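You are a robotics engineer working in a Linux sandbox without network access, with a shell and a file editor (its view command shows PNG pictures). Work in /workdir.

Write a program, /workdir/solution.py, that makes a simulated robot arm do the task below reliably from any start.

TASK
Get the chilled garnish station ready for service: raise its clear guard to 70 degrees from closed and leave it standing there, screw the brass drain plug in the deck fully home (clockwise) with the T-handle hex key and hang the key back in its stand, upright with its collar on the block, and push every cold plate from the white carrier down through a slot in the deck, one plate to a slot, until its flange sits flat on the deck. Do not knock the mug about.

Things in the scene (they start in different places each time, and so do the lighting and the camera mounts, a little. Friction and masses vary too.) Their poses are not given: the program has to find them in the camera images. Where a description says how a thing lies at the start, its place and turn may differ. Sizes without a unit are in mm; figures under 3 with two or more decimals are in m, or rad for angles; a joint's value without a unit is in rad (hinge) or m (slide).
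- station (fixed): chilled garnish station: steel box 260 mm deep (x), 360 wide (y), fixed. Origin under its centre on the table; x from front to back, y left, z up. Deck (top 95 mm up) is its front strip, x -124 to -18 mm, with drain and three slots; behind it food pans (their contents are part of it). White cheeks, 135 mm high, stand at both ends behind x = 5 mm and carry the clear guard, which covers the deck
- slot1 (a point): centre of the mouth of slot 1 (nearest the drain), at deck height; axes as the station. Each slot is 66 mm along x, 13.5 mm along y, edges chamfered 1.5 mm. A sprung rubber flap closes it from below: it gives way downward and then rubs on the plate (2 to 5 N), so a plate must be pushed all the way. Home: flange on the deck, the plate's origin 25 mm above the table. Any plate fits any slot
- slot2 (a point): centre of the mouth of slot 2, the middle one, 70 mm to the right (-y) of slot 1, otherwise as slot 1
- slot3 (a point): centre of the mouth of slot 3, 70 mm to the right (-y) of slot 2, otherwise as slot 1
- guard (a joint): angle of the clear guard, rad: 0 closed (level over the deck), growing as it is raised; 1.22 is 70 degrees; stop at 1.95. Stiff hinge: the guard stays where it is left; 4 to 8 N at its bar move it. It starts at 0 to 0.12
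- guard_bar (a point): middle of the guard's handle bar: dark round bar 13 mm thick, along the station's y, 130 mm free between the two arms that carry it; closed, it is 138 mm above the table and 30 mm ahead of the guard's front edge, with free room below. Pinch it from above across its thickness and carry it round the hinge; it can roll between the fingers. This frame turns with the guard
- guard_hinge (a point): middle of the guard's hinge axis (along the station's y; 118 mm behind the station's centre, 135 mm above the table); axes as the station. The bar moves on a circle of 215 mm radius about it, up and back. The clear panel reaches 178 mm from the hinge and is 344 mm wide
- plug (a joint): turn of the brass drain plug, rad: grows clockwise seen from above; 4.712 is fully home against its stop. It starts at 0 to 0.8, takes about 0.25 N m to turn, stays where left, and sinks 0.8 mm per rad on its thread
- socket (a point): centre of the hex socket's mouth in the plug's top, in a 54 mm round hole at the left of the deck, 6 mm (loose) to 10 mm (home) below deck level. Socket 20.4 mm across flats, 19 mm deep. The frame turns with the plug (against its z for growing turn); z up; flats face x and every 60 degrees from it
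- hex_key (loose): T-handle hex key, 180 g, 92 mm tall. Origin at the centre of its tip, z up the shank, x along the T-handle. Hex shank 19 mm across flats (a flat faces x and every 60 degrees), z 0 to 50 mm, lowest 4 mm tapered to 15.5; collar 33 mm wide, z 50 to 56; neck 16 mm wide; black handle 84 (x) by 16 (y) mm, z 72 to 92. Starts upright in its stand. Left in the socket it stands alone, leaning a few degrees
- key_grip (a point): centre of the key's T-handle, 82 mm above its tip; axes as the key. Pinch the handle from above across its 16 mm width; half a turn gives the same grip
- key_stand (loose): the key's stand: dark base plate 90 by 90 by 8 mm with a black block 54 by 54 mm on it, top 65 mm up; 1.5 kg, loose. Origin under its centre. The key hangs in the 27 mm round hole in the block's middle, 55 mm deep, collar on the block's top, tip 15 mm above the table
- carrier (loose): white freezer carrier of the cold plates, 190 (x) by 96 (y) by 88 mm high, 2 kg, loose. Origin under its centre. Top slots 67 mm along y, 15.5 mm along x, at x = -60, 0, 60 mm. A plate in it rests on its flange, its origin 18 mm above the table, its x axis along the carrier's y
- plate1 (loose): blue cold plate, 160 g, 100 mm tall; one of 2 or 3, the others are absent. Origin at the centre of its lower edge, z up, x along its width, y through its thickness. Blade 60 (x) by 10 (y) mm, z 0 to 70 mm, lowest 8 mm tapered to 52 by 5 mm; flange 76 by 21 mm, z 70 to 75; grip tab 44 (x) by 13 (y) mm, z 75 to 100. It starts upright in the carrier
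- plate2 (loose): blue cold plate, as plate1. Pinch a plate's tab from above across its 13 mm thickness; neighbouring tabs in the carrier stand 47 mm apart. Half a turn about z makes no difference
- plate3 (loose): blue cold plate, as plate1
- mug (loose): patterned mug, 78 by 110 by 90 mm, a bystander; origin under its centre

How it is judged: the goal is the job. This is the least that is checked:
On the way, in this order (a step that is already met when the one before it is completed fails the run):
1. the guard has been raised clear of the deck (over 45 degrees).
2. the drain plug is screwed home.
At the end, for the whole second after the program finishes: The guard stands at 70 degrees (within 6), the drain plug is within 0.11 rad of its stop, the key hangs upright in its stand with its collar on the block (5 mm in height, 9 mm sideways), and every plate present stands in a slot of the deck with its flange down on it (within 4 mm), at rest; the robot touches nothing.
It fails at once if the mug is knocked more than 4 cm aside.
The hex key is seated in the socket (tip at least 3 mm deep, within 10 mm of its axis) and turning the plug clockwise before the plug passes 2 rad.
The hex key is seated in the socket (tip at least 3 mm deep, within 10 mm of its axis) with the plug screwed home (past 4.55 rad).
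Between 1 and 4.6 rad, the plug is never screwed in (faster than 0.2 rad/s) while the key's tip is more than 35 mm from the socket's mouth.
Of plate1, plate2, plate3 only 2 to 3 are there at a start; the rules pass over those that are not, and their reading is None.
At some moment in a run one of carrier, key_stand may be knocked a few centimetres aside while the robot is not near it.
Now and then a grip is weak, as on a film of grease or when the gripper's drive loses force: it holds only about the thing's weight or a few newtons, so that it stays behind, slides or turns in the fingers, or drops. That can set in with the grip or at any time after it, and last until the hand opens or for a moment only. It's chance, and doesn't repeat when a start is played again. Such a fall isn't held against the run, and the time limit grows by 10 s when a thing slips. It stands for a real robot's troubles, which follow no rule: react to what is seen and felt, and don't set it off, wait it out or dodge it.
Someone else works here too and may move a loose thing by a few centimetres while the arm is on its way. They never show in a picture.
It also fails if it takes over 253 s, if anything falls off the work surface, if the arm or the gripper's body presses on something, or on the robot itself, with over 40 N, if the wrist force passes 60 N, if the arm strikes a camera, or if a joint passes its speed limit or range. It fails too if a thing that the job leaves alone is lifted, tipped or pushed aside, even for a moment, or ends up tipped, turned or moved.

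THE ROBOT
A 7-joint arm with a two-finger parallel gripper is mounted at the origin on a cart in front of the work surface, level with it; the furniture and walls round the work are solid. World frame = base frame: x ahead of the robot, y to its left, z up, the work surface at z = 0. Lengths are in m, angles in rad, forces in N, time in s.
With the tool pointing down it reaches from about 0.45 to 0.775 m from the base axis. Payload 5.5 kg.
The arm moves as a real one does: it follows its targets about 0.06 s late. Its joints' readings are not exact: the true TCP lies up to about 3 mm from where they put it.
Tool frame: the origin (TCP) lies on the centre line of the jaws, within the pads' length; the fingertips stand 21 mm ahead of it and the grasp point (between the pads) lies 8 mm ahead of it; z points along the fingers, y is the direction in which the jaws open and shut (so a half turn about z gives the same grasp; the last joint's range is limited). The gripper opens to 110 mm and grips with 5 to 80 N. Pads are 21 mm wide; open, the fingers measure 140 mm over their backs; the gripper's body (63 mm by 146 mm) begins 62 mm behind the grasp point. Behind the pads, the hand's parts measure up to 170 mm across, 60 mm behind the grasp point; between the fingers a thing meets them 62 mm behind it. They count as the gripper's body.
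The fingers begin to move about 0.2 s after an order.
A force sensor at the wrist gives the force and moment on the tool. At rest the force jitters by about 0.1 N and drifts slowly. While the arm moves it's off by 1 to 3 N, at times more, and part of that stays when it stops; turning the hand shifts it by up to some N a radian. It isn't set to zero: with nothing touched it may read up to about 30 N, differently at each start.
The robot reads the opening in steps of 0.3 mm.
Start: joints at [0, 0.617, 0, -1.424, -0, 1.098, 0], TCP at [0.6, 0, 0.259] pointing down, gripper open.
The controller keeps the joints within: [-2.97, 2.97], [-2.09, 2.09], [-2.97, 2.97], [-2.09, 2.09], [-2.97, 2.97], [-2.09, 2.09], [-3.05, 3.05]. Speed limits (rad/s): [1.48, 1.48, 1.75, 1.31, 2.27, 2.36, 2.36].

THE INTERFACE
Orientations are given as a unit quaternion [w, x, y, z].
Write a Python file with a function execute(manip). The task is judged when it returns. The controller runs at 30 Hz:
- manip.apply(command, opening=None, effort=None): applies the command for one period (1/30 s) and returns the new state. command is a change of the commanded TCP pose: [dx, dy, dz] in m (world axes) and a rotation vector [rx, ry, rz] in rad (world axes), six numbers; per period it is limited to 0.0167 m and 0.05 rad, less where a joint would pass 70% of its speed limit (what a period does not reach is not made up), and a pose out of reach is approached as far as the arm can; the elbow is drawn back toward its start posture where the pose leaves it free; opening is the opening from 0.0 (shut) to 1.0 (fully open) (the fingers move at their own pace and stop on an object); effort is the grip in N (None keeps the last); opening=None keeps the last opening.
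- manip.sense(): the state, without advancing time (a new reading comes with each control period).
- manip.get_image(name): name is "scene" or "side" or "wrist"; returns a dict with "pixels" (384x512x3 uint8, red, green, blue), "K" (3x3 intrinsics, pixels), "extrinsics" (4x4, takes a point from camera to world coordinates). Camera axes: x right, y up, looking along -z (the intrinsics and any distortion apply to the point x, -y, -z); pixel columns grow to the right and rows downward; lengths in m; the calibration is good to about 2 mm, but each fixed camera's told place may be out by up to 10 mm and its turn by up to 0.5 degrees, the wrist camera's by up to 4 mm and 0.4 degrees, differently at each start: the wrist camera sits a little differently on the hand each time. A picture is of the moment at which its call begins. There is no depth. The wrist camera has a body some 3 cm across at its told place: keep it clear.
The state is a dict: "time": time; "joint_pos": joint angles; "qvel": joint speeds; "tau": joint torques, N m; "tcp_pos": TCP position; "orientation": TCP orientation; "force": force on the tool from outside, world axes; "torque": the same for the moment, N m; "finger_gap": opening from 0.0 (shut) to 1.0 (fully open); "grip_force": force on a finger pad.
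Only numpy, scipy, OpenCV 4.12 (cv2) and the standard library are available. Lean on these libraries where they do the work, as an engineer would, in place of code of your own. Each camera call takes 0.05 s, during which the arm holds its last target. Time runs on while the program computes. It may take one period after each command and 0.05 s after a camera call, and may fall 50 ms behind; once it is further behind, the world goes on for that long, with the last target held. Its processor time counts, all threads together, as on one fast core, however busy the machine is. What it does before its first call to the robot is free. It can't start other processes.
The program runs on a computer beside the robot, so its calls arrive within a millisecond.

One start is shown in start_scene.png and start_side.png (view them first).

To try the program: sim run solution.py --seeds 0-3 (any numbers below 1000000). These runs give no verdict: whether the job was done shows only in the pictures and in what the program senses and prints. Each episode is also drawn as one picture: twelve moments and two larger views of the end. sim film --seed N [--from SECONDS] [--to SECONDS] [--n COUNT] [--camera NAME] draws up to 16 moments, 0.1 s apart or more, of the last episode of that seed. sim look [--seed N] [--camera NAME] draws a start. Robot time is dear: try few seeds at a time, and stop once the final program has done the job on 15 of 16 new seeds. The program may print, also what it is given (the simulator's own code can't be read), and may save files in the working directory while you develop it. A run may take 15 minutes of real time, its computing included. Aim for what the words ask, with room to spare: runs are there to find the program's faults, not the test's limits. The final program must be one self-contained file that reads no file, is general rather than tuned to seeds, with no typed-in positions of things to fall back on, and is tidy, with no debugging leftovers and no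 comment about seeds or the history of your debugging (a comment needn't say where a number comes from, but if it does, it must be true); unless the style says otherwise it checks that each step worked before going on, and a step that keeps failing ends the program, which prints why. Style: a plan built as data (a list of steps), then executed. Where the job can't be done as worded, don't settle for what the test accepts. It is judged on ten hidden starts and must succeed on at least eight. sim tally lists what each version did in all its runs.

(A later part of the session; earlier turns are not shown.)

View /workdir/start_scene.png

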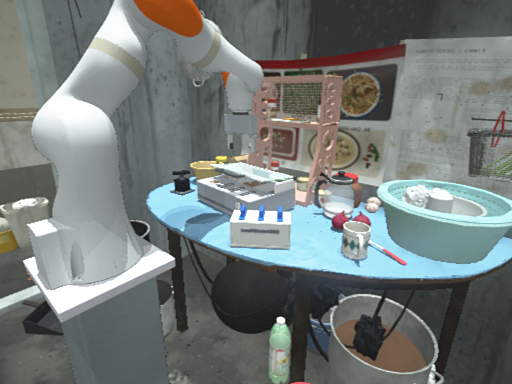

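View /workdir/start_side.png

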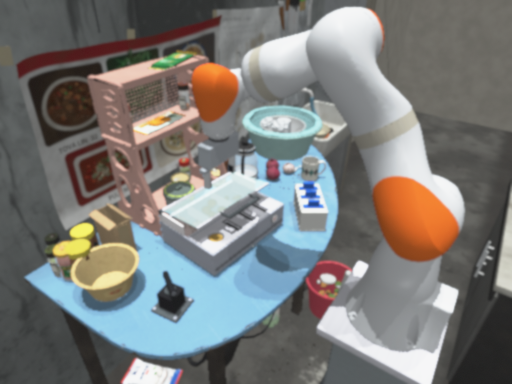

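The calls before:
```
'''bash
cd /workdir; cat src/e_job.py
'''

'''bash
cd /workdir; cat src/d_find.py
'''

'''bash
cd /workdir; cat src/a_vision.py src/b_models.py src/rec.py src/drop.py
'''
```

```text


# ---------------------------------------------------------------- the job

SURVEY_Z = 0.38         # above the raised guard
CARRY_Z = 0.235         # a carried thing clears the cheeks and the plates on the deck
LANE_X = -0.08          # along this line of the station the hand clears the raised guard
FLANK_Y = 0.275         # and likewise along this line on either side of it
READY_GAP = 28.0        # takes the bar, the key or a plate, and fits between their neighbours


class Job:
    """What is known about the scene, and the actions that the plan is made of."""

    def __init__(self, manip):
        self.arm = Arm(manip)
        self.ahead = self.arm.pose[:2].copy()
        self.attempt = 0
        self.station = None
        self.guard = 0.06
        self.plug, self.socket = 0.4, None
        self.plug_seen, self.stop_felt = True, False
        self.stand = None
        self.key_in_socket = False
        self.carrier = None     # a pose over the carrier, with the jaws along it
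        self.plate_count = 0
        self.grasp = None       # the held thing's frame in the hand frame

    # ------------------------------------------------------------ getting about

    def over(self, x, y, z, yaw=0.0):
        """A level hand pose given in the station's frame."""
        return level(np.r_[moved(self.station, (x, y, 0))[:2], z], yaw_of(self.station) + yaw)

    def local(self, point):
        return moved(np.linalg.inv(self.station), point[:3])

    def flank(self, x, y):
        """A y near the given one, beside the station, at which the hand clears the guard."""
        return np.sign(y) * max(abs(y), FLANK_Y) if x > LANE_X + 0.02 else y

    def clearance(self, pose, gap=READY_GAP, obstacles=()):
        """Least distance from the hand, as it rises from a pose, to the guard, the cheeks and
        any further points."""
        edges = np.vstack([moved(self.station, STATION_EDGES), *obstacles])
        points = np.vstack([moved(np.linalg.inv(pose_matrix(raised(pose, dz))), edges)
                            for dz in (0.0, 0.04, 0.08, 0.12)])
        outside = [(np.abs(points - centre) - half, radius) for centre, half, radius in hand_bulk(gap)]
        return min((np.linalg.norm(np.maximum(d, 0), axis=1) + np.minimum(d.max(1), 0)).min() - radius
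                   for d, radius in outside)

    def hand_for(self, thing, grasp, twins=2):
        """The hand pose for a thing's frame and its place in the hand. Of the equivalent turns
        about the thing's z axis, one with room round the hand and little twist of the wrist."""
        def cost(pose):
            return (twist_of(pose) + 100 * (twist_of(pose) > 2.7) + 200 * (not within_reach(pose))
                    - 500 * min(self.clearance(pose), 0.02))

        return min((pose_of(thing @ upright(0, 0, 2 * np.pi * k / twins) @ np.linalg.inv(grasp))
                    for k in range(twins)), key=cost)

    def travel(self, goal, height=CARRY_Z):
        """Rise, go round the front of the guard with the hand level, and come down to a pose."""
        start = self.arm.pose
        ends = [self.local(start)[:2], self.local(goal)[:2]]
        same_side = min(ends[0][1], ends[1][1]) > 0.19 or max(ends[0][1], ends[1][1]) < -0.19
        legs = []
        for x, y in ends:
            leg = [(x, y)]
            if abs(y) > 0.19:
                leg.append((x, self.flank(x, y)))
                if not same_side:
                    leg.append((LANE_X, leg[-1][1] if x > LANE_X else np.sign(y) * 0.17))
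            elif x > LANE_X + 0.03:
                leg.append((LANE_X, y))
            legs.append(leg)
        spots = [self.over(x, y, 0)[:2] for x, y in legs[0] + legs[1][::-1]]
        lengths = np.linalg.norm(np.diff(spots, axis=0), axis=1)
        turning = lengths.copy()        # the hand does not turn while it is close beside the guard
        turning[[0, -1]] *= [len(leg) < 2 or abs(leg[0][1]) <= 0.19 for leg in legs]
        along = np.r_[0, np.cumsum(turning + 1e-6)]
        tops = [max(height, end[2]) for end, leg in zip((start, goal), legs) for _ in leg]
        way = [level((*spot, top), start[3] + (goal[3] - start[3]) * share)
               for spot, top, share in zip(spots, tops, along / along[-1])]
        self.arm.move(raised(start, tops[0] - start[2]), *way, raised(goal, tops[-1] - goal[2]), goal)

    # ------------------------------------------------------------ taking and placing

    def pinch(self, locate, thing, grip, width, effort):
        """Come down on a standing thing, looking again until it keeps still, and pinch it."""
        arm, grasp = self.arm, np.linalg.inv(grip)
        for _ in range(4):
            pose = self.hand_for(thing, grasp)
            LOG("pinch", self.local(pose), self.clearance(pose))
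            self.travel(raised(pose, 0.036), 0.18)
            before, thing = thing, locate(arm.look(), thing)
            require(thing is not None, "it is no longer where it was seen")
            if np.linalg.norm((thing @ grip - before @ grip)[:2, 3]) < 0.008:
                break
        if abs(wrap(yaw_of(thing) - pose[3])) > np.pi / 2:
            thing = thing @ upright(0, 0, np.pi)
        closer = pose_of(thing @ grip)
        closer[3] = pose[3] + wrap(closer[3] - pose[3])
        arm.move(raised(closer, 0.029))
        require(arm.slide(0.029, 0.018, 6.0) or arm.pose[2] < closer[2] + 0.003, "a finger landed on it")
        arm.grip(width, effort)
        self.grasp = grasp

    def draw_out(self, distance):
        """Lift the held thing out of its holder; if it sticks or the grip fails, put it back."""
        arm, bottom = self.arm, self.arm.pose[2]
        if not arm.slide(-distance, 0.07, 20.0, firmly=True):
            why = "it does not come out" if arm.firm else "the grip has weakened"
            arm.slide(arm.pose[2] - bottom, 0.012, 5.0)
            self.let_go()
            raise StepFailed(why)

    def held_square(self):
        """Whether the held thing is gripped in the usual way, rather than as after a fall."""
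        return abs(self.grasp[1, 0]) < 0.7 and self.grasp[2, 2] > 0.95

    def check_grasp(self, thing, seen_when_square):
        """Look at the held thing and allow for any slip."""
        square = self.held_square()
        self.grasp = find_in_hand(self.arm.look(), self.arm.hand, seen_when_square if square else thing.solids,
                                  self.grasp, square)

    def insert(self, target, depth, push, twist=0.0):
        """Lower the held thing by `depth` into an opening, to the hand pose `target`, until it is
        felt to stop. If it lands beside the opening, probe round about."""
        arm = self.arm
        along, across = upright(0, 0, target[3])[:2, :2].T
        for a, b in ((0, 0), (3.5, 0), (-3.5, 0), (0, 3.5), (0, -3.5), (8, 0), (-8, 0)):
            start = raised(target, depth + 0.005)
            start[:2] += (a * along + b * across) * MM
            if a or b:
                arm.slide(arm.pose[2] - start[2], 0.04, 20.0)
            arm.move(raised(start, max(arm.pose[2] - start[2], 0) / 2), start, speed=0.15)
            arm.tare()
            entered = arm.slide(0.013, 0.011, push)
            if twist and not entered:
                entered = self.work_in(twist, start[2] - 0.013)
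            LOG("insert", (a, b), entered, arm.hand[2, 3] - target[2] - depth, arm.wrench, arm.pose - start)
            if entered:
                if arm.slide(arm.pose[2] - target[2] - 0.005, 0.03, push):
                    arm.slide(0.02, 0.007, push)
                LOG("inserted", arm.wrench, arm.pose - target, arm.gap, arm.state["grip_force"])
                require(arm.pose[2] < target[2] + 0.005, "it stopped before it was right in")
                return
        raise StepFailed("the opening was not found")

    def work_in(self, twist, bottom):
        """Turn to and fro under light pressure; returns whether the hand sank to a height."""
        arm, middle = self.arm, self.arm.pose[3]
        for phase in np.linspace(0, 2 * np.pi, 60):
            load = arm.wrench[2]
            pose = raised(arm.pose, (-0.2 if load < 2 else min((load - 6) * 0.008, 0.2)) * MM) + arm.give()
            pose[3] = middle + twist * np.sin(phase)
            arm.command(pose)
            if arm.hand[2, 3] < bottom:
                return True
        return False

    def let_go(self):
        """Open the jaws a little and rise to where the thing can be seen."""
        arm = self.arm
        arm.open(np.clip(arm.gap + 12 * (arm.state["grip_force"] > 0), READY_GAP, FULL_GAP))
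        above = raised(arm.pose, 0.07)
        arm.move(above, level(above[:3], above[3]), speed=0.15)
        arm.open(READY_GAP, wait=False)

    def recover(self):
        """After a failure, get an empty hand clear of things and ready to grip again."""
        if self.arm.held_width is None and self.station is not None:
            if self.arm.pose[2] < 0.22:
                self.let_go()
            self.arm.open(READY_GAP)

    def pick_up_fallen(self, thing, known):
        """Find a thing that has left the hand and take it by a grip that it can be inserted with.
        Where there is no room for that, first carry it to the deck and lay it down there."""
        for _ in range(3):
            if self.pinch_fallen(thing, known):
                return
            self.lay_down(thing)
        raise StepFailed(f"the fallen {thing.name} cannot be stood up")

    def lay_down(self, thing):
        """Lay a thing held across its width flat on the deck, where the hand can lean over it."""
        layby = self.station @ frame((DRAIN[0] - 0.004, thing.layby, DECK_Z + 0.006), (-1.5, 0, 0))
        self.travel(raised(self.hand_for(layby, self.grasp), 0.035))
        self.arm.slide(0.05, 0.011, 5.0)
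        self.let_go()

    def pinch_fallen(self, thing, known):
        """Pinch a fallen thing across its width; returns whether it can be inserted like that."""
        arm, views = self.arm, []
        x, y, _ = self.local(arm.last_held)
        x, y = (x - 0.04, self.flank(x, y)) if abs(y) > 0.19 else (LANE_X - 0.02, y)
        for shift in (0.0, 0.07):
            self.travel(self.over(x, y + np.sign(y) * shift, (0.28, 0.36)[self.attempt % 2]))
            arm.open(FULL_GAP)
            views.append(arm.look())
        fallen = find_fallen(views, thing, known)
        require(fallen is not None, f"the {thing.name} is not to be seen")
        obstacles = [find_obstacles(views, fallen[:3, 3], placed(fallen, thing.solids))]
        options = []
        for pinch, side, lean in itertools.product(thing.pinches, (0, np.pi), range(-140, 141, 10)):
            pose = pose_of(fallen @ upright(0, 0, side + pinch.across * np.pi / 2, pinch.height)
                           @ frame(rotvec=(0, np.radians(lean), 0)))
            direct = abs(lean) <= pinch.lean
            if ((direct or pinch.across) and within_reach(pose) and twist_of(pose) < 2.6
                    and -0.98 < pose[4] < 0.8 and abs(pose[5]) < 0.5):
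                room = self.clearance(raised(pose, 0.006), pinch.width + 20, obstacles)
                merit = direct + 60 * min(room, 0.012) - 0.3 * abs(pose[4]) - 0.1 * (twist_of(pose) + pose[4])
                if room > 0:
                    options.append((merit, pose, pinch.width, direct, room))
        require(options, f"the fallen {thing.name} lies where the hand cannot get at it")
        _, pose, width, direct, room = max(options, key=lambda option: option[0])
        LOG("option", len(options), pose, width, direct, room)
        arm.open(width + 20, wait=False)
        self.travel(raised(pose, 0.045))
        arm.tare()
        if not arm.slide(0.045, 0.011, 5.0):
            require(arm.pose[2] < pose[2] + 0.013, "a finger landed on something")
            arm.slide(-0.001, 0.02, 20.0)
        LOG("down", arm.pose - pose)
        arm.grip(width, 60.0)
        self.grasp = np.linalg.inv(pose_matrix(pose)) @ frame((0, 0, pose[2] - arm.pose[2])) @ fallen
        self.draw_out(0.07)
        return direct

    # ------------------------------------------------------------ looking round

    def calibrate(self):
        if self.attempt:
            self.arm.move(self.arm.pose + (-0.02, 0.04, 0.02, 0, 0, 0))
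        self.arm.calibrate_camera()

    def survey_station(self):
        self.arm.open(READY_GAP, wait=False)
        aside = 0.05 * self.attempt * (-1) ** self.attempt
        self.arm.move(level((self.ahead[0] - 0.1, self.ahead[1] + aside, SURVEY_Z), 0.0))
        self.station = find_station(self.arm.look())

    def survey_sides(self):
        """Find the stand and the carrier on either side of the station."""
        for side in (1, -1):
            pose = self.over((0.0, -0.08, 0.06)[self.attempt % 3], 0.32 * side, SURVEY_Z)
            self.arm.move(pose)
            view = self.arm.look()
            if not self.stored_plates(view):
                stand = find_stand(view, pose, 0.2)
                self.stand = self.stand if stand is None else stand
        require(self.stand is not None, "the key's stand is not to be seen")
        require(self.carrier is not None, "the plates are not to be seen")

    # ------------------------------------------------------------ the guard

    def sight_guard(self):
        """Measure the guard's angle; returns the pose that has the bar between the jaws."""
        arm, views = self.arm, []
        x, _, z = moved(guard_frame(self.guard), BAR)
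        above = self.over(x, 0, z + 0.075, np.pi / 2)
        above[3] = nearest_yaw(above, above[3], np.pi)
        rise = raised(arm.pose, max(above[2] - arm.pose[2], 0.0))
        if self.guard < 0.6:    # from straight above, a low bar's height is hard to tell
            arm.move(rise, self.over(x + 0.035, 0, z + 0.12))
            views.append(arm.look())
            arm.move(above)
        else:
            arm.move(rise, above)
        views.append(arm.look())
        angles = np.arange(max(0.0, self.guard - 0.35), self.guard + 0.2, 0.01)
        self.guard, bar = find_guard(views, self.station, angles)
        return level(bar, above[3])

    def raise_guard(self):
        """Carry the bar round the hinge, yielding along the radius, unless it stands right."""
        arm = self.arm
        pose = raised(self.sight_guard(), -0.004)
        if abs(self.guard - GUARD_GOAL) < 0.04:
            return
        try:
            arm.move(raised(pose, 0.03))
            require(arm.slide(0.03, 0.02, 6.0), "a finger landed on the guard")
            arm.grip(BAR_WIDTH, 30.0)
            offset = pose[:3] - moved(self.station @ guard_frame(self.guard), BAR)
            begun, backward = self.guard, self.station[:3, 0]
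            shares = np.linspace(0, 1, 30 + int(100 * abs(GUARD_GOAL - begun)))
            for share in shares ** 2 * (3 - 2 * shares):
                goal = GUARD_GOAL - offset @ backward / (abs(BAR[0]) * np.sin(GUARD_GOAL))
                self.guard = begun + (goal - begun) * share
                guard = self.station @ guard_frame(self.guard)
                radial = guard[:3, 0]
                offset += capped(radial * beyond(arm.wrench[:3] @ radial, 3.0) * 0.03 * MM, 0.5 * MM)
                arm.command(level(moved(guard, BAR) + offset, pose[3]))
                require(np.linalg.norm(arm.wrench[:3]) < 30, "the guard resists")
                require(arm.firm, "the grip has weakened")
            arm.wait(0.2)
        finally:
            arm.open(READY_GAP)
        self.sight_guard()
        require(abs(self.guard - GUARD_GOAL) < 0.04,
                f"the guard stands at {np.degrees(self.guard):.0f} degrees")

    # ------------------------------------------------------------ the plug and the key

    def sight_deck(self):
        """Refine the station's pose and measure the plug, now that the deck lies open."""
        arm = self.arm
        self.travel(self.over(LANE_X - 0.01, 0.02 * self.attempt, CARRY_Z))
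        views = [arm.look()]
        station, fit = fit_upright(views, STATION, flat(self.station), z_spread=1e-5)
        LOG("deck", fit)
        require(fit.support > 0.5, "the deck is not to be seen")
        self.station = station
        arm.move(self.over(DRAIN[0], DRAIN[1] - 0.06, 0.17, np.pi / 2))
        views.append(arm.look())
        self.plug, self.socket = find_socket(views, self.station, self.plug)

    def sight_stand(self, held=()):
        """Look at the stand from above; it may have been moved since it was last seen."""
        for height, radius in ((CARRY_Z, 0.076), (0.32, 0.14)):
            x, y, _ = self.local(self.stand[:3, 3])
            self.travel(self.over(x - 0.04, self.flank(x, y), height))
            view = self.arm.look(held)
            stand = find_stand(view, self.stand[:3, 3], radius)
            if stand is not None:
                self.stand = stand
                return view
        raise StepFailed("the key's stand is not to be seen")

    def key_in_stand(self, view, _=None):
        stand = find_stand(view, self.stand[:3, 3])
        if stand is None:
            return None
        self.stand = stand
        return find_standing_key(view, np.r_[stand[:2, 3], KEY_HUNG_Z], placed(stand, STAND))

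    def key_in_plug(self, view, _=None):
        return find_standing_key(view, self.socket - (0, 0, SOCKET_DEPTH), loose=True)

    def fetch_key(self):
        """Have the key in the hand and clear of its holder, taking it from wherever it is."""
        arm = self.arm
        if arm.held_width is None:
            key = None
            if self.key_in_socket:
                self.travel(self.over(DRAIN[0] - 0.02, DRAIN[1], 0.25))
                locate, key = self.key_in_plug, self.key_in_plug(arm.look())
            if key is None:
                self.key_in_socket = False
                locate, key = self.key_in_stand, self.key_in_stand(self.sight_stand())
            if key is None:
                self.pick_up_fallen(LOOSE_KEY, placed(self.stand, STAND))
                return
            self.pinch(locate, key, KEY_GRIP, KEY_WIDTH, 50.0)
            self.draw_out(0.022 if self.key_in_socket else 0.05)
        elif self.key_in_socket:
            self.draw_out(0.02)

    def sight_socket(self):
        """With the key in the hand, measure how far the plug is turned."""
        self.travel(self.over(DRAIN[0] - 0.02, DRAIN[1] - 0.05, 0.215), 0.2)
        self.plug, _ = find_socket([self.arm.look(placed(self.grasp, KEY))], self.station, self.plug)
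        self.socket[2] = DECK_Z - 0.006 - PLUG_PITCH * self.plug
        self.plug_seen = True

    def screw_plug(self):
        arm = self.arm
        self.fetch_key()
        if not self.held_square():
            self.hang_key()
            self.fetch_key()
        if not self.plug_seen:
            self.sight_socket()
        if self.stop_felt and abs(self.plug - PLUG_HOME) < 0.08:
            return
        wrist = max((self.plug - PLUG_HOME) / 2, SIXTH / 2 + 0.05 - WRIST_RANGE)
        aligned = nearest_yaw(self.socket, yaw_of(self.station) - self.plug, SIXTH, wrist)

        def seat():
            pose = pose_of(upright(*self.socket[:2], aligned, self.socket[2] - SOCKET_DEPTH)
                           @ np.linalg.inv(self.grasp))
            pose[3] = aligned
            return pose

        self.travel(raised(seat(), 0.06))
        self.key_in_socket = True
        self.check_grasp(LOOSE_KEY, [KEY_END_CAP] + KEY)
        self.insert(seat(), SOCKET_DEPTH, 8.0, twist=0.25)
        if not arm.firm or abs(arm.pose[4]) > 0.1:
            self.let_go()
            raise StepFailed("the key has to be gripped afresh")
        arm.slide(-0.0015, 0.02, 20.0)
        self.turn_key(aligned)
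        self.fetch_key()
        self.sight_socket()
        require(abs(self.plug - PLUG_HOME) < 0.08, f"the plug stands at {self.plug:.2f} rad")

    def turn_key(self, aligned):
        """Turn the seated key clockwise, following the thread, until the plug's stop is felt as
        a step in the moment. The key would jump its socket if it were forced much further."""
        arm, begun, tip = self.arm, self.plug, self.grasp[:3, 3]
        self.plug_seen = self.stop_felt = False

        def turn(step):
            pose = arm.pose - (0, 0, PLUG_PITCH * step, step, 0, 0)
            pose[:2] += (moved(pose_matrix(arm.pose), tip) - moved(pose_matrix(pose), tip))[:2]
            arm.command(pose + arm.give())
            key_turn = begun + aligned - arm.pose[3]
            self.plug = min(np.clip(self.plug, key_turn - KEY_PLAY, key_turn + KEY_PLAY), PLUG_HOME)
            return key_turn - KEY_PLAY

        try:
            while self.plug > PLUG_HOME - 0.5:      # a run-up, to tell the stop from the drag
                turn(-0.5 * PERIOD)
            dragging, rate, history = self.plug + 0.1, 0.0, []
            while not self.stop_felt:
                require(arm.state["joint_pos"][6] < WRIST_RANGE, "the wrist has no turn left")
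                require(np.linalg.norm(arm.wrench[:3]) < 30, "the key binds")
                require(arm.firm, "the grip has weakened")
                rate = min(rate + 0.06, 0.8 if self.plug < PLUG_HOME - 0.25 else 0.25)
                turned = turn(rate * PERIOD)
                require(turned < PLUG_HOME + 0.2, "the plug's stop was not felt")
                if turned > dragging:
                    history.append((turned, arm.wrench[5]))
                earlier = [(at, moment) for at, moment in history if 0.08 < turned - at < 0.3]
                if len(earlier) > 5:
                    trend = np.polyval(np.polyfit(*zip(*earlier), 1), turned)
                    self.stop_felt = arm.wrench[5] > trend + 0.12
            LOG("stop", turned, arm.wrench, arm.gap, arm.state["joint_pos"])
        finally:
            for _ in range(15):
                turn(-(KEY_PLAY + 0.04) / 15)

    def hang_key(self):
        arm = self.arm
        self.key_in_socket = self.key_in_socket and arm.held_width is None
        self.fetch_key()
        self.sight_stand(placed(self.grasp, KEY))
        self.key_in_socket = False
        depth = STAND_TOP - KEY_HUNG_Z
        for _ in range(4):
            hung = upright(*self.stand[:2, 3], yaw_of(self.station), KEY_HUNG_Z)
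            pose = self.hand_for(hung, self.grasp, twins=4)
            LOG("hang", self.local(pose), self.clearance(pose))
            self.travel(raised(pose, depth + 0.025), CARRY_Z)
            view, before = arm.look(placed(self.grasp, KEY)), self.stand
            self.stand = find_stand(view, before[:3, 3])
            if self.stand is None:
                self.stand = before
                raise StepFailed("the key's stand is not to be seen")
            if np.linalg.norm((self.stand - before)[:2, 3]) < 0.005:
                break
        self.check_grasp(LOOSE_KEY, [KEY_END_CAP] + KEY)
        hung = upright(*self.stand[:2, 3], yaw_of(arm.hand @ self.grasp), KEY_HUNG_Z)
        self.insert(pose_of(hung @ np.linalg.inv(self.grasp)), depth, 8.0)
        self.let_go()
        require(self.key_in_stand(arm.look()) is not None, "the key does not hang in its stand")

    # ------------------------------------------------------------ the plates

    def stored_plates(self, view):
        """The plates that stand in the carrier, which tell where the carrier now is."""
        plates = [p for p in find_standing_plates(view, PLATE_STORED_Z)
                  if abs(self.local(p[:3, 3])[1]) > 0.19]
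        if plates:
            self.carrier = level(np.mean([p[:3, 3] for p in plates], axis=0), yaw_of(plates[0]))
        return plates

    def nearest_stored_plate(self, view, plate):
        return min(self.stored_plates(view), key=lambda p: np.linalg.norm((p - plate)[:2, 3]), default=None)

    def sight_carrier(self):
        x, y, _ = self.local(self.carrier)
        pose = self.over(x, self.flank(x, y), 0.27)
        pose[3] = nearest_yaw(pose, self.carrier[3], np.pi)
        self.travel(pose)
        return self.stored_plates(self.arm.look())

    def slot(self, number):
        """The frame of a plate that is home in a slot."""
        return self.station @ frame((*SLOTS[number][:2], PLATE_HOME_Z))

    def load_plate(self, number):
        """Fill the slot of this number, unless every plate is already loaded."""
        arm = self.arm
        if arm.held_width and self.grasp[2, 2] < 0.85:     # an awkward hold has not served
            self.lay_down(LOOSE_PLATE)
        if arm.held_width is None:
            plates = self.sight_carrier()
            self.plate_count = max(self.plate_count, number + len(plates), 2)
            if number == self.plate_count:
                return
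            if number + len(plates) < self.plate_count:
                standing = plates + [self.slot(n) for n in range(number)]
                self.pick_up_fallen(LOOSE_PLATE, [s for p in standing for s in placed(p, PLATE)])
            else:
                grasp = np.linalg.inv(PLATE_GRIP)
                plate = max(plates, key=lambda p: self.clearance(self.hand_for(p, grasp)))
                self.pinch(self.nearest_stored_plate, plate, PLATE_GRIP, PLATE_WIDTH, 45.0)
                self.draw_out(0.065)
        slot = self.slot(number)
        self.travel(raised(self.hand_for(slot, self.grasp), 0.115))
        self.check_grasp(LOOSE_PLATE, PLATE)
        self.insert(self.hand_for(slot, self.grasp), DECK_Z - PLATE_HOME_Z, 14.0)
        self.let_go()
        plate, fit = fit_upright([arm.look()], PLATE, flat(slot), PLATE_HOME_Z, 0.006)
        LOG("loaded", fit, self.local(plate[:3, 3]))
        require(fit.support > 0.6 and plate[2, 3] < PLATE_HOME_Z + 0.005, "the plate is not home")


Step = namedtuple("Step", "name action arguments tries", defaults=((), 4))

PLAN = [
    Step("calibrate the wrist camera", Job.calibrate),
    Step("find the station", Job.survey_station),
    Step("find the stand and the carrier", Job.survey_sides),
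    Step("raise the guard", Job.raise_guard),
    Step("measure the deck and the plug", Job.sight_deck),
    Step("screw the plug home", Job.screw_plug, tries=5),
    Step("hang the key", Job.hang_key),
    *[Step(f"load plate {n + 1}", Job.load_plate, (n,)) for n in range(len(SLOTS))],
    Step("see that the guard still stands right", Job.raise_guard),
]


def execute(manip):
    job = Job(manip)
    for step in PLAN:
        for job.attempt in range(step.tries):
            try:
                if job.attempt:
                    job.recover()
                step.action(job, *step.arguments)
                print(f"{job.arm.state['time']:6.1f} s  done: {step.name}")
                break
            except StepFailed as why:
                print(f"{job.arm.state['time']:6.1f} s  failed to {step.name}: {why}")
        else:
            print(f"Giving up: could not {step.name} in {step.tries} tries.")
            return
```

```text


# ---------------------------------------------------------------- finding things

def fit_upright(views, solids, start, z=0.0, z_spread=0.002):
    """Fit x, y, yaw and height of solids that stand upright; returns the frame and the fit."""
    fit = fit_outline(views, lambda p: placed(upright(*p), solids), [*start[:3], z],
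                      [0.006, 0.006, 0.06, z_spread])
    return upright(*fit.params), fit


def flat(T):
    return np.r_[T[:2, 3], yaw_of(T)]


def find_station(view):
    middle = view.on_plane(view.K[:2, 2] - (0, 60), DECK_Z)
    start = search_outline(view, STATION, middle, 0.16, 0.008, np.arange(-0.6, 0.61, 0.04))
    station, fit = fit_upright([view], STATION, start, z_spread=1e-5)
    LOG("station", fit)
    require(fit.support > 0.45, "the station is not to be seen")
    return station


def find_guard(views, station, angles):
    """The guard's angle and where its bar is."""
    def model(p):
        return placed(station @ frame((p[1], p[2], 0)) @ guard_frame(p[0]), GUARD_HANDLE)

    start = max(angles, key=lambda a: sum(edge_score(v, model([a, 0, 0])) for v in views))
    fit = fit_outline(views, model, [start, 0, 0], [0.06, 0.0015, 0.002])
    LOG("guard", fit)
    require(fit.support > 0.5, "the guard's bar is not to be seen")
    angle, dx, dy = fit.params
    return angle, moved(station @ frame((dx, dy, 0)) @ guard_frame(angle), BAR)


def find_socket(views, station, expected):
    """The plug's turn, within 30 degrees of the expected one, and the socket's mouth as the
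    last view has it."""
    z = DECK_Z - 0.006 - PLUG_PITCH * expected
    start, turns = moved(station, DRAIN)[:2], expected + np.arange(-12, 12) * SIXTH / 24

    def mouth(p):
        return station @ frame(np.r_[moved(np.linalg.inv(station), [*p[:2], 0])[:2], z], (0, 0, -p[2]))

    scores = 0
    for view in views:
        face = fit_outline([view], lambda p: placed(mouth([*p, 0]), [PLUG_FACE]), start, [0.003] * 2)
        require(face.support > 0.4, "the plug is not to be seen")
        scores += np.array([edge_score(view, placed(mouth([*face.params, turn]), [SOCKET_MOUTH]), 0.0)
                            for turn in turns])
    turn = expected + np.angle(scores @ np.exp(6j * (turns - expected))) / 6
    fit = fit_outline(views[-1:], lambda p: placed(mouth(p), [SOCKET_MOUTH, PLUG_FACE]),
                      [*face.params, turn], [0.002, 0.002, 0.01], reaches=(3, 2))
    LOG("socket", turn, fit, scores.min(), scores.max())
    return turn, mouth(fit.params)[:3, 3]


def find_stand(view, near, radius=0.06):
    """The key's stand, if it is within a distance of a point."""
    start = search_outline(view, STAND, near, radius, 0.005, np.arange(0, np.pi / 2, 0.1))
    stand, fit = fit_upright([view], STAND, start, z_spread=1e-5)
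    LOG("stand", fit)
    return stand if fit.support > 0.52 and fit.parts[1] > 0.45 else None


def find_standing_key(view, tip, surroundings=(), loose=False):
    """The key with its tip at a point: upright, or leaning if it stands loose in the socket."""
    lean = 0.06 if loose else 1e-4

    def key(p):
        return frame(p[:3], (p[4], p[5], 0)) @ upright(0, 0, p[3])

    start = search_outline(view, placed(frame((0, 0, tip[2])), KEY), tip, 0.008 if loose else 0.004,
                           0.002, np.arange(0, np.pi, 0.06))
    off = (start[:2] - tip[:2]) * loose / KEY_GRIP[2, 3]
    fit = fit_outline([view], lambda p: placed(key(p), KEY) + list(surroundings),
                      [*(tip[:2] if loose else start[:2]), tip[2], start[2], -off[1], off[0]],
                      [0.0005 if loose else 0.002] * 2 + [0.001, 0.06, lean, lean], reaches=(4, 3, 2, 2))
    LOG("key", fit)
    return key(fit.params) if fit.parts[0] > 0.5 else None


def find_standing_plates(view, z):
    plates = []
    for centre, _ in view.blobs(view.blue, z + 0.08, 500):
        start = search_outline(view, placed(frame((0, 0, z)), PLATE), centre, 0.012, 0.003,
                               np.arange(0, np.pi, 0.1))
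        plate, fit = fit_upright([view], PLATE, start, z, 0.004)
        LOG("plate", fit)
        if fit.support > 0.65 and abs(plate[2, 3] - z) < 0.008:
            plates.append(plate)
    return plates


def find_in_hand(view, hand, solids, grasp, square):
    """Where a pinched thing is in the hand frame, in case it has slid or turned in the pads.
    A thing gripped `square` between the whole pads can only do so in their plane."""
    free = [0, 2, 4] if square else list(range(6))
    spread = np.array([0.003, 0.002, 0.003, 0.05, 0.05, 0.05])

    def slipped(p):
        change = np.zeros(6)
        change[free] = p
        return frame(change[:3], change[3:]) @ grasp

    def model(p):
        return placed(hand @ slipped(p), solids)

    fit = fit_outline([view], model, np.zeros(len(free)), spread[free], reaches=(8, 6, 4, 2.5, 2))
    LOG("in hand", fit)
    if fit.support < 0.7:
        slips = [np.array([dx * MM, 0, dz * MM, 0, pitch, 0])[free] for dx in range(-6, 7, 3)
                 for dz in range(-18, 4, 3) for pitch in np.linspace(-0.4, 0.4, 9)]
        starts = sorted(slips, key=lambda p: -edge_score(view, model(p), 2.0))[:4]
        fit = max([fit] + [fit_outline([view], model, p, spread[free]) for p in starts],
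                  key=lambda f: f.support)
        LOG("in hand again", fit)
    shift = np.linalg.norm((slipped(fit.params) - grasp)[:3, 3])
    believed = fit.support > 0.75 and shift > 0.003 if square else fit.support > 0.55
    return slipped(fit.params) if believed else grasp


def find_fallen(views, thing, known):
    """The frame of a loose thing that lies or leans anywhere in two views, or None. `known` are
    solids that look like it but are accounted for."""
    first, second = views
    masks = [getattr(view, thing.mask) & ~view.mask(known, margin=2) for view in views]
    others = [Solid(s.points, merged=True) for s in known]
    heights, pivot = np.arange(0.0, 0.19, 0.005), frame((0, 0, -thing.middle))

    def settle(solids, lying, pixel):
        lying[2, 3] -= min(0.0, corners_of(placed(lying @ pivot, solids))[:, 2].min())
        start = upright(*search_outline(first, placed(lying @ pivot, solids), first.on_plane(pixel, lying[2, 3]),
                                        0.024, 0.004, np.arange(0, 2 * np.pi, 0.13))) @ lying
        fit = fit_outline(views, lambda p: placed(start @ frame(p[:3], p[3:]) @ pivot, solids) + others,
                          np.zeros(6), [0.012] * 3 + [0.25] * 3, reaches=(9, 7, 5, 3, 2), faint=0.06)
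        return start @ frame(fit.params[:3], fit.params[3:]) @ pivot, fit.support

    best = (0.6, None)
    for _, patch in first.blobs(masks[0], 0.05, 300):
        pixels = np.argwhere(patch)[::4, ::-1]
        overlap = np.array([second.shows(masks[1], first.on_plane(pixels, z)).mean() for z in heights])
        z = heights[overlap >= 0.97 * overlap.max()].mean()
        if overlap.max() < 0.6 or np.ptp(first.on_plane(pixels, z), axis=0).max() > 0.15:
            continue
        solids = thing.solids
        ring = (cv2.dilate(patch.astype(np.uint8), np.ones((31, 31), np.uint8)) > 0) & ~patch
        if thing.mask == "dark" and first.table[ring].mean() > 0.6:     # steel shows best by its tint
            solids = [s._replace(channel="tint", sign=-1) for s in solids]
        for roll, rise in itertools.product(thing.rolls, np.radians((0, -20, 30, 60, 85))):
            lying = frame((0, 0, z), (np.pi / 2 - rise, 0, 0)) @ upright(0, 0, roll)
            found, support = settle(solids, lying, pixels.mean(axis=0))
            shape = placed(found, solids)
            explained = first.mask(shape, margin=2)[patch].mean()
            head = first.mask(shape[:1])
            coloured = masks[0][head].sum() / max(head.sum(), 1)
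            score = support * (0.7 + 0.3 * explained) * min(1.0, coloured + 0.4)
            if score > .55: LOG("fallen", round(z, 3), round(rise, 1), score, support, explained, coloured, found[:3, 3], found[:3, 2], found[2, 0])
            if score > best[0] and corners_of(shape)[:, 2].min() > -0.009:
                best = (score, found)
        if best[0] > 0.72:
            break
    return best[1]


def find_obstacles(views, centre, fallen):
    """Points round a centre where something other than the fallen solids may stand: at about
    deck height whatever is neither table nor floor, and above that the plates' tabs."""
    ticks = np.arange(-0.2, 0.201, 0.008)
    grid = np.array([(centre[0] + dx, centre[1] + dy) for dx in ticks for dy in ticks])
    layers = []
    for z, masks in ((0.088, [v.clear & ~v.table & ~v.floor for v in views]), (0.12, [v.blue for v in views])):
        points = np.insert(grid, 2, z, axis=1)
        filled = [v.shows(mask & ~v.mask(fallen, margin=4), points) for v, mask in zip(views, masks)]
        hidden = [~v.shows(v.clear, points) for v in views]
        layers.append(points[np.any(filled, axis=0) & np.all(np.logical_or(filled, hidden), axis=0)])
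    return np.vstack(layers)
```

```text
import itertools
from collections import namedtuple

import cv2
import numpy as np
from scipy.optimize import least_squares
from scipy.spatial.transform import Rotation

cv2.setNumThreads(1)
MM = 1e-3


# ---------------------------------------------------------------- geometry

def frame(position=(0, 0, 0), rotvec=(0, 0, 0)):
    T = np.eye(4)
    T[:3, :3] = cv2.Rodrigues(np.array(rotvec, float))[0]
    T[:3, 3] = position
    return T


def upright(x, y, yaw, z=0.0):
    return frame((x, y, z), (0, 0, yaw))


def moved(T, points):
    return np.asarray(points, float) @ T[:3, :3].T + T[:3, 3]


def yaw_of(T):
    return np.arctan2(T[1, 0], T[0, 0])


def wrap(angle, period=2 * np.pi):
    return (angle + period / 2) % period - period / 2


def capped(vector, limit):
    return vector * min(1.0, limit / max(np.linalg.norm(vector), 1e-12))


def box(xs, ys, zs):
    """Corners of a box; sizes in mm, result in m."""
    return np.array(list(itertools.product(xs, ys, zs)), float) * MM


def prism(radius, zs, sides=24, phase=0.0):
    """Corners of a regular prism about z; sizes in mm, result in m."""
    a = phase + np.arange(sides) * 2 * np.pi / sides
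    return np.array([(radius * np.cos(b), radius * np.sin(b), z) for z in zs for b in a]) * MM


def rounded(corners, radius):
    """A point, line or box grown by a radius in mm."""
    ball = np.vstack([prism(radius * np.cos(e), [radius * np.sin(e)], 12)
                      for e in np.radians([-75, -40, 0, 40, 75])])
    return (corners[:, None] + ball).reshape(-1, 3)


# ---------------------------------------------------------------- outline fitting

# A convex body. Its outline is sought in the picture channel `channel`, where the body is
# higher (sign 1) or lower (-1) than its surroundings, or either (0). With no channel it only
# hides what is listed after it. A `merged` body shows no outline against other merged ones.
Solid = namedtuple("Solid", "points channel sign merged", defaults=(None, 0, False))
Fit = namedtuple("Fit", "params support parts")


def placed(T, solids):
    return [s._replace(points=moved(T, s.points)) for s in solids]


class View:
    """One picture, with the camera's pose and the bodies known to block its sight."""

    def __init__(self, image, camera, blockers=()):
        self.K, self.camera = np.array(image["K"]), camera
        to_camera = np.diag([1.0, -1.0, -1.0]) @ np.linalg.inv(camera)[:3]
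        self.P = self.K @ to_camera
        rgb = cv2.GaussianBlur(image["pixels"].astype(np.float32), (0, 0), 0.7)
        r, g, b = cv2.split(rgb)
        total = r + g + b + 45
        self.channels = {
            "light": total / cv2.blur(total, (31, 31)),
            "tint": 3 * (b - r) / total,                    # blue table against grey things
            "blue": 3 * (b - g) / total,                    # the plates against all else
            "brass": 3 * (np.minimum(r, 1.3 * g) - b) / total,
        }
        self.clear = np.zeros(r.shape, bool)
        self.clear[3:-3, 3:-3] = True
        self.clear &= ~self.mask(blockers, margin=3)
        self.blue = self.clear & (self.channels["blue"] > 0.38)
        self.table = self.clear & (self.channels["tint"] > 0.33) & ~self.blue
        self.dark = self.clear & (total < np.where(self.table, 0.33, 0.42) * np.percentile(total, 85))

    @property
    def floor(self):
        """Whatever is dim and lies outside the table's outline."""
        patches = cv2.morphologyEx(self.table.astype(np.uint8), cv2.MORPH_OPEN, np.ones((7, 7), np.uint8))
        inside = np.zeros_like(patches)
        if patches.any():
            cv2.fillConvexPoly(inside, cv2.convexHull(cv2.findNonZero(patches)), 1)
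        dim = cv2.blur(self.dark.astype(np.float32), (31, 31)) > 0.15
        return (inside == 0) & dim

    def project(self, points):
        p = points @ self.P[:, :3].T + self.P[:, 3]
        return p[..., :2] / np.maximum(p[..., 2:], 0.01)

    def on_plane(self, pixels, z):
        """The points at height z seen at some pixels."""
        rays = np.insert(np.asarray(pixels, float), 2, 1.0, axis=-1) @ np.linalg.inv(self.P[:, :3]).T
        eye = self.camera[:3, 3]
        return eye + rays * (z - eye[2]) / rays[..., 2:]

    def shows(self, mask, points):
        """Whether each point falls on a mask of this picture."""
        return self.sample(mask.astype(np.float32), self.project(points)) > 0.5

    def mask(self, solids, margin=0):
        mask = np.zeros(self.channels["light"].shape, np.uint8)
        for solid in solids:
            hull = cv2.convexHull(np.round(self.project(solid.points) * 8).astype(np.int32))
            cv2.fillConvexPoly(mask, hull, 1, shift=3)
        return cv2.dilate(mask, np.ones((2 * margin + 1,) * 2, np.uint8)) > 0

    def sample(self, picture, pixels):
        flat = pixels.reshape(len(pixels), -1, 2).astype(np.float32)
        values = cv2.remap(picture, flat, None, cv2.INTER_LINEAR, borderMode=cv2.BORDER_REPLICATE)
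        return values.reshape(pixels.shape[:-1])

    def blobs(self, mask, z, least_area):
        """Patches of a mask, largest first: (centre at height z, pixels). Area in square mm."""
        solid = cv2.morphologyEx(mask.astype(np.uint8), cv2.MORPH_OPEN, np.ones((3, 3), np.uint8))
        count, labels, stats, centres = cv2.connectedComponentsWithStats(solid)
        areas = stats[:, cv2.CC_STAT_AREA] * ((self.camera[2, 3] - z) / self.K[0, 0] / MM) ** 2
        return [(self.on_plane(centres[k], z), labels == k)
                for k in np.argsort(-areas) if k and areas[k] > least_area]

    def outline(self, solids, spacing=3.0):
        """Visible outline samples: solid, the two corners, share between them, pixel, normal."""
        pixels = [self.project(s.points) for s in solids]
        hulls = [cv2.convexHull(p.astype(np.float32), returnPoints=False)[:, 0] for p in pixels]
        sides = [np.roll(p[h], -1, 0) - p[h] for p, h in zip(pixels, hulls)]
        lengths = [np.linalg.norm(s, axis=1) + 1e-9 for s in sides]
        normals = [s[:, ::-1] * [1, -1] / n[:, None] for s, n in zip(sides, lengths)]
        first = np.cumsum([0] + [len(p) for p in pixels])
        rows = [np.zeros((0, 8))]
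        for k, solid in enumerate(solids):
            if solid.channel is None:
                continue
            ends = np.cumsum(lengths[k])
            along = np.arange(spacing / 2, ends[-1], spacing)
            side = np.searchsorted(ends, along)
            share = 1 - (ends[side] - along) / lengths[k][side]
            at = pixels[k][hulls[k][side]] + share[:, None] * sides[k][side]
            index = np.clip(np.round(at).astype(int), 0, np.array(self.clear.shape[::-1]) - 1)
            seen = self.clear[index[:, 1], index[:, 0]]
            for m, other in enumerate(solids):
                if m < k or (m > k and solid.merged and other.merged):
                    reach = (pixels[m][hulls[m]] * normals[m]).sum(1)
                    seen &= (at @ normals[m].T - reach).max(1) > 1.0
            rows.append(np.column_stack([
                np.full(len(side), k), first[k] + hulls[k][side],
                first[k] + np.roll(hulls[k], -1)[side], share, at, normals[k][side]])[seen])
        rows = np.vstack(rows)
        return (*rows[:, :3].astype(int).T, rows[:, 3:4], rows[:, 4:6], rows[:, 6:])

    def slopes(self, solids, owner, at, normal, offsets):
        """Edge strength at the given offsets along each sample's normal."""
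        slope = np.zeros((len(at), len(offsets)))
        line = at[:, None] + offsets[:, None] * normal[:, None]
        for k in np.unique(owner):
            mine, picture = owner == k, self.channels[solids[k].channel]
            step = 0.75 * normal[mine, None]
            drop = self.sample(picture, line[mine] - step) - self.sample(picture, line[mine] + step)
            slope[mine] = drop * solids[k].sign if solids[k].sign else np.abs(drop)
        return slope


def corners_of(solids):
    return np.vstack([s.points for s in solids])


def fit_outline(views, model, start, spread, reaches=(6, 4, 2.5, 2), faint=0.03):
    """Adjust the parameters of model(params) -> solids until its outline lies on picture edges.

    `spread` is how far each parameter may be expected to lie from its start. The support is
    the share of the visible outline that ends up on an edge, in all and for each solid."""
    start, spread = np.array(start, float), np.array(spread, float)
    params = start
    for reach in reaches:
        solids, matches, owners, matched = model(params), [], [], []
        offsets = np.arange(-reach, reach + 0.01, 0.25)
        for view in views:
            owner, i, j, share, at, normal = view.outline(solids)
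            slope = view.slopes(solids, owner, at, normal, offsets)
            best = (slope * (1 - 0.5 * (offsets / reach) ** 2)).argmax(1)
            peak = slope[np.arange(len(best)), best][:, None]
            near = np.abs(offsets - offsets[best, None]) <= 1.25
            weight = np.clip(slope - 0.6 * peak, 0, None) * near + 1e-12
            edge = at + normal * ((weight @ offsets) / weight.sum(1))[:, None]
            good = (peak[:, 0] > faint) & (best > 0) & (best < len(offsets) - 1)
            matches.append((view, i[good], j[good], share[good], normal[good], edge[good]))
            owners += list(owner)
            matched += list(owner[good])
        if len(matched) < 15:
            return Fit(params, 0.0, np.zeros(len(solids)))

        def misses(p):
            corners, out = corners_of(model(p)), []
            for view, i, j, share, normal, edge in matches:
                at = view.project(corners[i]) * (1 - share) + view.project(corners[j]) * share
                out.append(((at - edge) * normal).sum(1))
            return np.concatenate(out)

        def residuals(step):
            p, width = params + step * spread, reach / 3
            miss = misses(p)
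            return np.r_[np.sign(miss) * width * np.sqrt(np.log1p((miss / width) ** 2)),
                         (p - start) / spread]

        params = params + spread * least_squares(residuals, 0 * start, max_nfev=8, ftol=1e-4).x
    hits = np.bincount(matched, np.abs(misses(params)) < 1.0, len(solids))
    return Fit(params, hits.sum() / len(owners),
               hits / np.maximum(np.bincount(owners, minlength=len(solids)), 1))


def edge_score(view, solids, slack=1.0):
    """How well an outline lies on picture edges as it is, from -1 to 1."""
    owner, _, _, _, at, normal = view.outline(solids)
    slope = view.slopes(solids, owner, at, normal, np.array([-slack, 0.0, slack])).max(1)
    return np.tanh(slope / 0.25).sum() / max(len(slope), 20)


def search_outline(view, solids, centre, radius, step, yaws, strong=0.12):
    """The (x, y, yaw) near a centre at which upright solids best lie on picture edges."""
    ticks = np.arange(-radius, radius + step / 2, step)
    shifts = np.array([(x, y, 0) for x in ticks for y in ticks])
    blur = 0.5 * step * view.K[0, 0] / (view.camera[2, 3] - corners_of(solids)[:, 2].mean())
    headings = np.arange(16) * np.pi / 8
    maps = {}
    for channel, sign in {(s.channel, s.sign) for s in solids if s.channel}:
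        gx, gy = (cv2.Sobel(view.channels[channel], -1, *d, scale=1.5 / 8) for d in ((1, 0), (0, 1)))
        size = np.hypot(gx, gy) + 1e-6
        weight = np.clip(size / strong - 0.15, 0, 1) * view.clear
        layers = []
        for c, s in zip(np.cos(headings).astype(np.float32), np.sin(headings).astype(np.float32)):
            agree = -(gx * c + gy * s) / size
            agree = np.maximum(agree * sign, 0) if sign else agree
            layers.append(cv2.GaussianBlur(np.square(np.square(agree * agree)) * weight, (0, 0), blur))
        maps[channel, sign] = layers
    best = (-1.0, np.r_[centre[:2], 0.0])
    for yaw in yaws:
        posed = placed(upright(*centre[:2], yaw), solids)
        owner, i, j, share, _, normal = view.outline(posed, spacing=6.0)
        if not len(owner):
            continue
        corners = corners_of(posed)
        points = corners[i] * (1 - share) + corners[j] * share
        pixels = view.project(points[:, None] + shifts)
        heading = np.round(np.arctan2(normal[:, 1], normal[:, 0]) * 8 / np.pi).astype(int) % 16
        score = np.zeros(len(shifts))
        for k, h in set(zip(owner, heading)):
            layer = maps[solids[k].channel, solids[k].sign][h]
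            score += view.sample(layer, pixels[(owner == k) & (heading == h)]).sum(0)
        top = score.argmax()
        if score[top] / len(owner) > best[0]:
            best = (score[top] / len(owner), np.r_[centre[:2] + shifts[top, :2], yaw])
    return best[1]


# ---------------------------------------------------------------- shapes of things

# The hand frame has its origin at the grasp point, z up the fingers, x toward the wrist camera
# and y along the jaws' travel.
TOOL_TO_HAND = frame((0, 0, 8 * MM), (0, np.pi, 0))
FULL_GAP = 110.0
WRIST = np.array([0.0, 0.0, 0.271])
PADS = [Solid(box((-10.5, 10.5), (55 * s, 57.5 * s), (-13, 13)), "light", -1) for s in (-1, 1)]


def hand_solids(gap):
    fingers = [box((-11, 11), (s * gap / 2, s * (gap / 2 + 15)), (-13, 75)) for s in (-1, 1)]
    return [Solid(points) for points in fingers + [box((-32, 32), (-85, 85), (75, 100))]]


def hand_bulk(gap):
    """Room taken by the fingers, the gripper's body, the camera, the flange and the wrist, as
    boxes with rounded edges: centre, half sizes, radius."""
    fingers = [((0, s * (gap / 2 + 7.5), 25), (10.5, 7.5, 38), 0) for s in (-1, 1)]
    rest = [((0, 0, 99), (32, max(73, gap / 2 + 30), 39), 0), ((72, 0, 122), (0, 0, 0), 20),
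            ((0, 0, 175), (0, 0, 10), 52), (WRIST / MM, (0, 0, 0), 85)]
    return [(np.array(centre) * MM, np.array(half) * MM, r * MM) for centre, half, r in fingers + rest]


# The station, in its own frame. Slots are listed in the order in which they are filled.
DECK_Z = 0.095
SLOTS = [np.array([-0.072, y, DECK_Z]) for y in (-0.105, -0.035, 0.035)]
DRAIN = np.array([-0.072, 0.111, DECK_Z])
SLOT_RIMS = [Solid(box((-36.4, 36.4), (-11.1, 11.1), (0,)) + slot, "light", -1) for slot in SLOTS]
STATION = SLOT_RIMS + [Solid(prism(23.2, [-6]) + DRAIN, "brass", 1),
                       Solid(box((-5, 140), (-220, 220), (0, 95))),
                       Solid(box((-129.5, 0), (-178.3, 178.3), (0, 95)), "tint", -1)]

HINGE = np.array([0.118, 0.0, 0.135])
BAR = np.array([-0.215, 0.0, 0.003])
BAR_WIDTH = 13.0
GUARD_HANDLE = [Solid(rounded(box((-215,), (-70, 70), (3,)), 6.5), "light", -1, True)] + [
    Solid(rounded(box((-215, -178), (y,), (3,)), 4.5), "light", -1, True) for y in (-70, 70)]
GUARD_GOAL = np.radians(70)


def guard_frame(angle):
    return frame(HINGE, (0, angle, 0))


# Points along the raised guard's side edges and the cheeks' top edges.
STATION_EDGES = np.vstack([edge for y in (-1, 1) for edge in (
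    moved(guard_frame(GUARD_GOAL), box(np.linspace(-178, 0, 15), (172 * y,), (0,))),
    box(np.linspace(5, 130, 10), (180 * y,), (135,)))])

# The plug, about the centre of its socket's mouth.
PLUG_FACE = Solid(prism(23.0, [0]), "brass", 1)
SOCKET_MOUTH = Solid(prism(10.2 / np.cos(np.pi / 6), [0], 6, np.pi / 6), "light", -1)
SOCKET_DEPTH = 0.019
PLUG_HOME = 4.712
PLUG_PITCH = 0.8 * MM
SIXTH = np.pi / 3
KEY_PLAY = 0.2         # what the key turns in the socket before the plug follows

KEY_GRIP = frame((0, 0, 0.082))
KEY_HANDLE = Solid(rounded(box((-36.5, 36.5), (-2.5, 2.5), (77.5, 86.5)), 5.5), "light", -1)
KEY_END_CAP = Solid(moved(KEY_GRIP @ frame(rotvec=(0, np.pi / 2, 0)), prism(6.5, [42, 43.7], 16)), "light")
KEY = [KEY_HANDLE, Solid(prism(8, [56, 72], 12)), Solid(prism(16, [50, 56]), "light")]
KEY_WIDTH = 16.0
KEY_HUNG_Z = 0.015
STAND = [Solid(box((-26.8, 26.8), (-26.8, 26.8), (8, 65)), "light", -1),
         Solid(box((-44, 44), (-44, 44), (0, 8)), "tint", -1)]
STAND_TOP = 0.065

PLATE = [Solid(rounded(box((-17.2, 17.2), (-0.8, 0.8), (78, 95.5)), 4.4), "blue", 1, True),
         Solid(box((-37.6, 37.6), (-10, 10), (70, 73)), "blue", 1, True)]
PLATE_GRIP = frame((0, 0, 0.091))
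PLATE_WIDTH = 13.0
PLATE_STORED_Z = 0.017
PLATE_HOME_Z = 0.025

# A thing that may fall: its whole shape; the picture mask that shows it, and the height on its
# z axis of that patch's middle; the turns about z in which it may lie; how it can be pinched;
# and the y on the deck at which its tip can be laid down.
Loose = namedtuple("Loose", "name solids mask middle rolls pinches layby")
# A pinch at a height on the thing's z axis, with the jaws along its x axis (`across`) or its y
# axis. The thing can be inserted by it if the hand leans from that axis by `lean` degrees at most.
Pinch = namedtuple("Pinch", "height width across lean")
PLATE_BLADE = np.vstack([box((-30, 30), (-5, 5), (8, 70)), box((-26, 26), (-2.5, 2.5), (0,))])
LOOSE_PLATE = Loose("plate", PLATE + [Solid(PLATE_BLADE, "blue", 1, True)], "blue", 0.048, (0.0,),
                    (Pinch(0.094, 44.0, True, 40), Pinch(0.040, 60.0, True, -1)), -0.012)
KEY_STEEL = [Solid(prism(radius, zs, 12), "light", 0, True)
             for radius, zs in ((16, (50, 56)), (8, (56, 72)), (10.2, (1, 50)))]
LOOSE_KEY = Loose("key", [KEY_HANDLE._replace(merged=True)] + KEY_STEEL, "dark", 0.082, (0.0, np.pi / 2),
                  (Pinch(0.082, 84.0, True, 50), Pinch(0.082, KEY_WIDTH, False, 40)), -0.073)


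class Rec:
    def __init__(s,m): s.m=m; s.states=[]; s.images=[]
    def sense(s): return s.m.sense()
    def apply(s,c,opening=None,effort=None):
        st=s.m.apply(c,opening=opening,effort=effort); s.states.append((np.array(c),st)); return st
    def get_image(s,n):
        st=s.m.sense(); im=s.m.get_image(n); s.images.append((n,im,st)); return im
_execute=execute
def execute(manip):
    import pickle,traceback
    np.set_printoptions(precision=4,suppress=True,linewidth=170)
    r=Rec(manip); name='data/r_%d'%(abs(manip.sense()['force'][0])*10+1000*int(abs(manip.sense()['force'][1])))
    import os; name+='_%d'%(int.from_bytes(os.urandom(2),'big')); print(name)
    try: _execute(r)
    except Exception: print(traceback.format_exc())
    finally:
        pickle.dump(r.images,open(name+'.pkl','wb')); pickle.dump(r.states,open(name+'.st','wb'))
def fmt(x):
    if isinstance(x,Fit): return 'Fit(%s %.2f %s)'%(x.params,x.support,x.parts.round(2))
    if isinstance(x,list): return '['+', '.join(map(fmt,x))+']'
    if isinstance(x,float): return '%.4f'%x
    return str(x)
def LOG(*a): print('      ',*map(fmt,a))
import random
_apply=Rec.apply; DROP={'at':None,'done':set(),'step':None}
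def apply(s,c,opening=None,effort=None):
    t=s.states[-1][1]['time'] if s.states else 0
    if DROP['at'] is not None:
        if DROP.get('open') is None and t>DROP['at']:
            opening=s.states[-1][1]['finger_gap']+.022; DROP['open']=t; print('   DROP at',t,s.states[-1][1]['tcp_pos'])
        elif DROP.get('open') is not None and t>DROP['open']+.3:
            opening=0.; DROP['at']=DROP['open']=None
    return _apply(s,c,opening,effort)
Rec.apply=apply
_draw=Job.draw_out
def draw_out(self,d):
    _draw(self,d)
    if DROP['step'] not in DROP['done']:
        DROP['done'].add(DROP['step']); DROP['at']=self.arm.state['time']+random.Random(int(self.station[0,3]*1e3)+len(DROP['done'])).uniform(0.1,2.4)
Job.draw_out=draw_out
def tag(st):
    def act(job,*a): DROP['step']=st.name; st.action(job,*a)
    return st._replace(action=act,tries=3)
PLAN=[tag(s) for s in PLAN if any(w in s.name for w in KEEP)]
```

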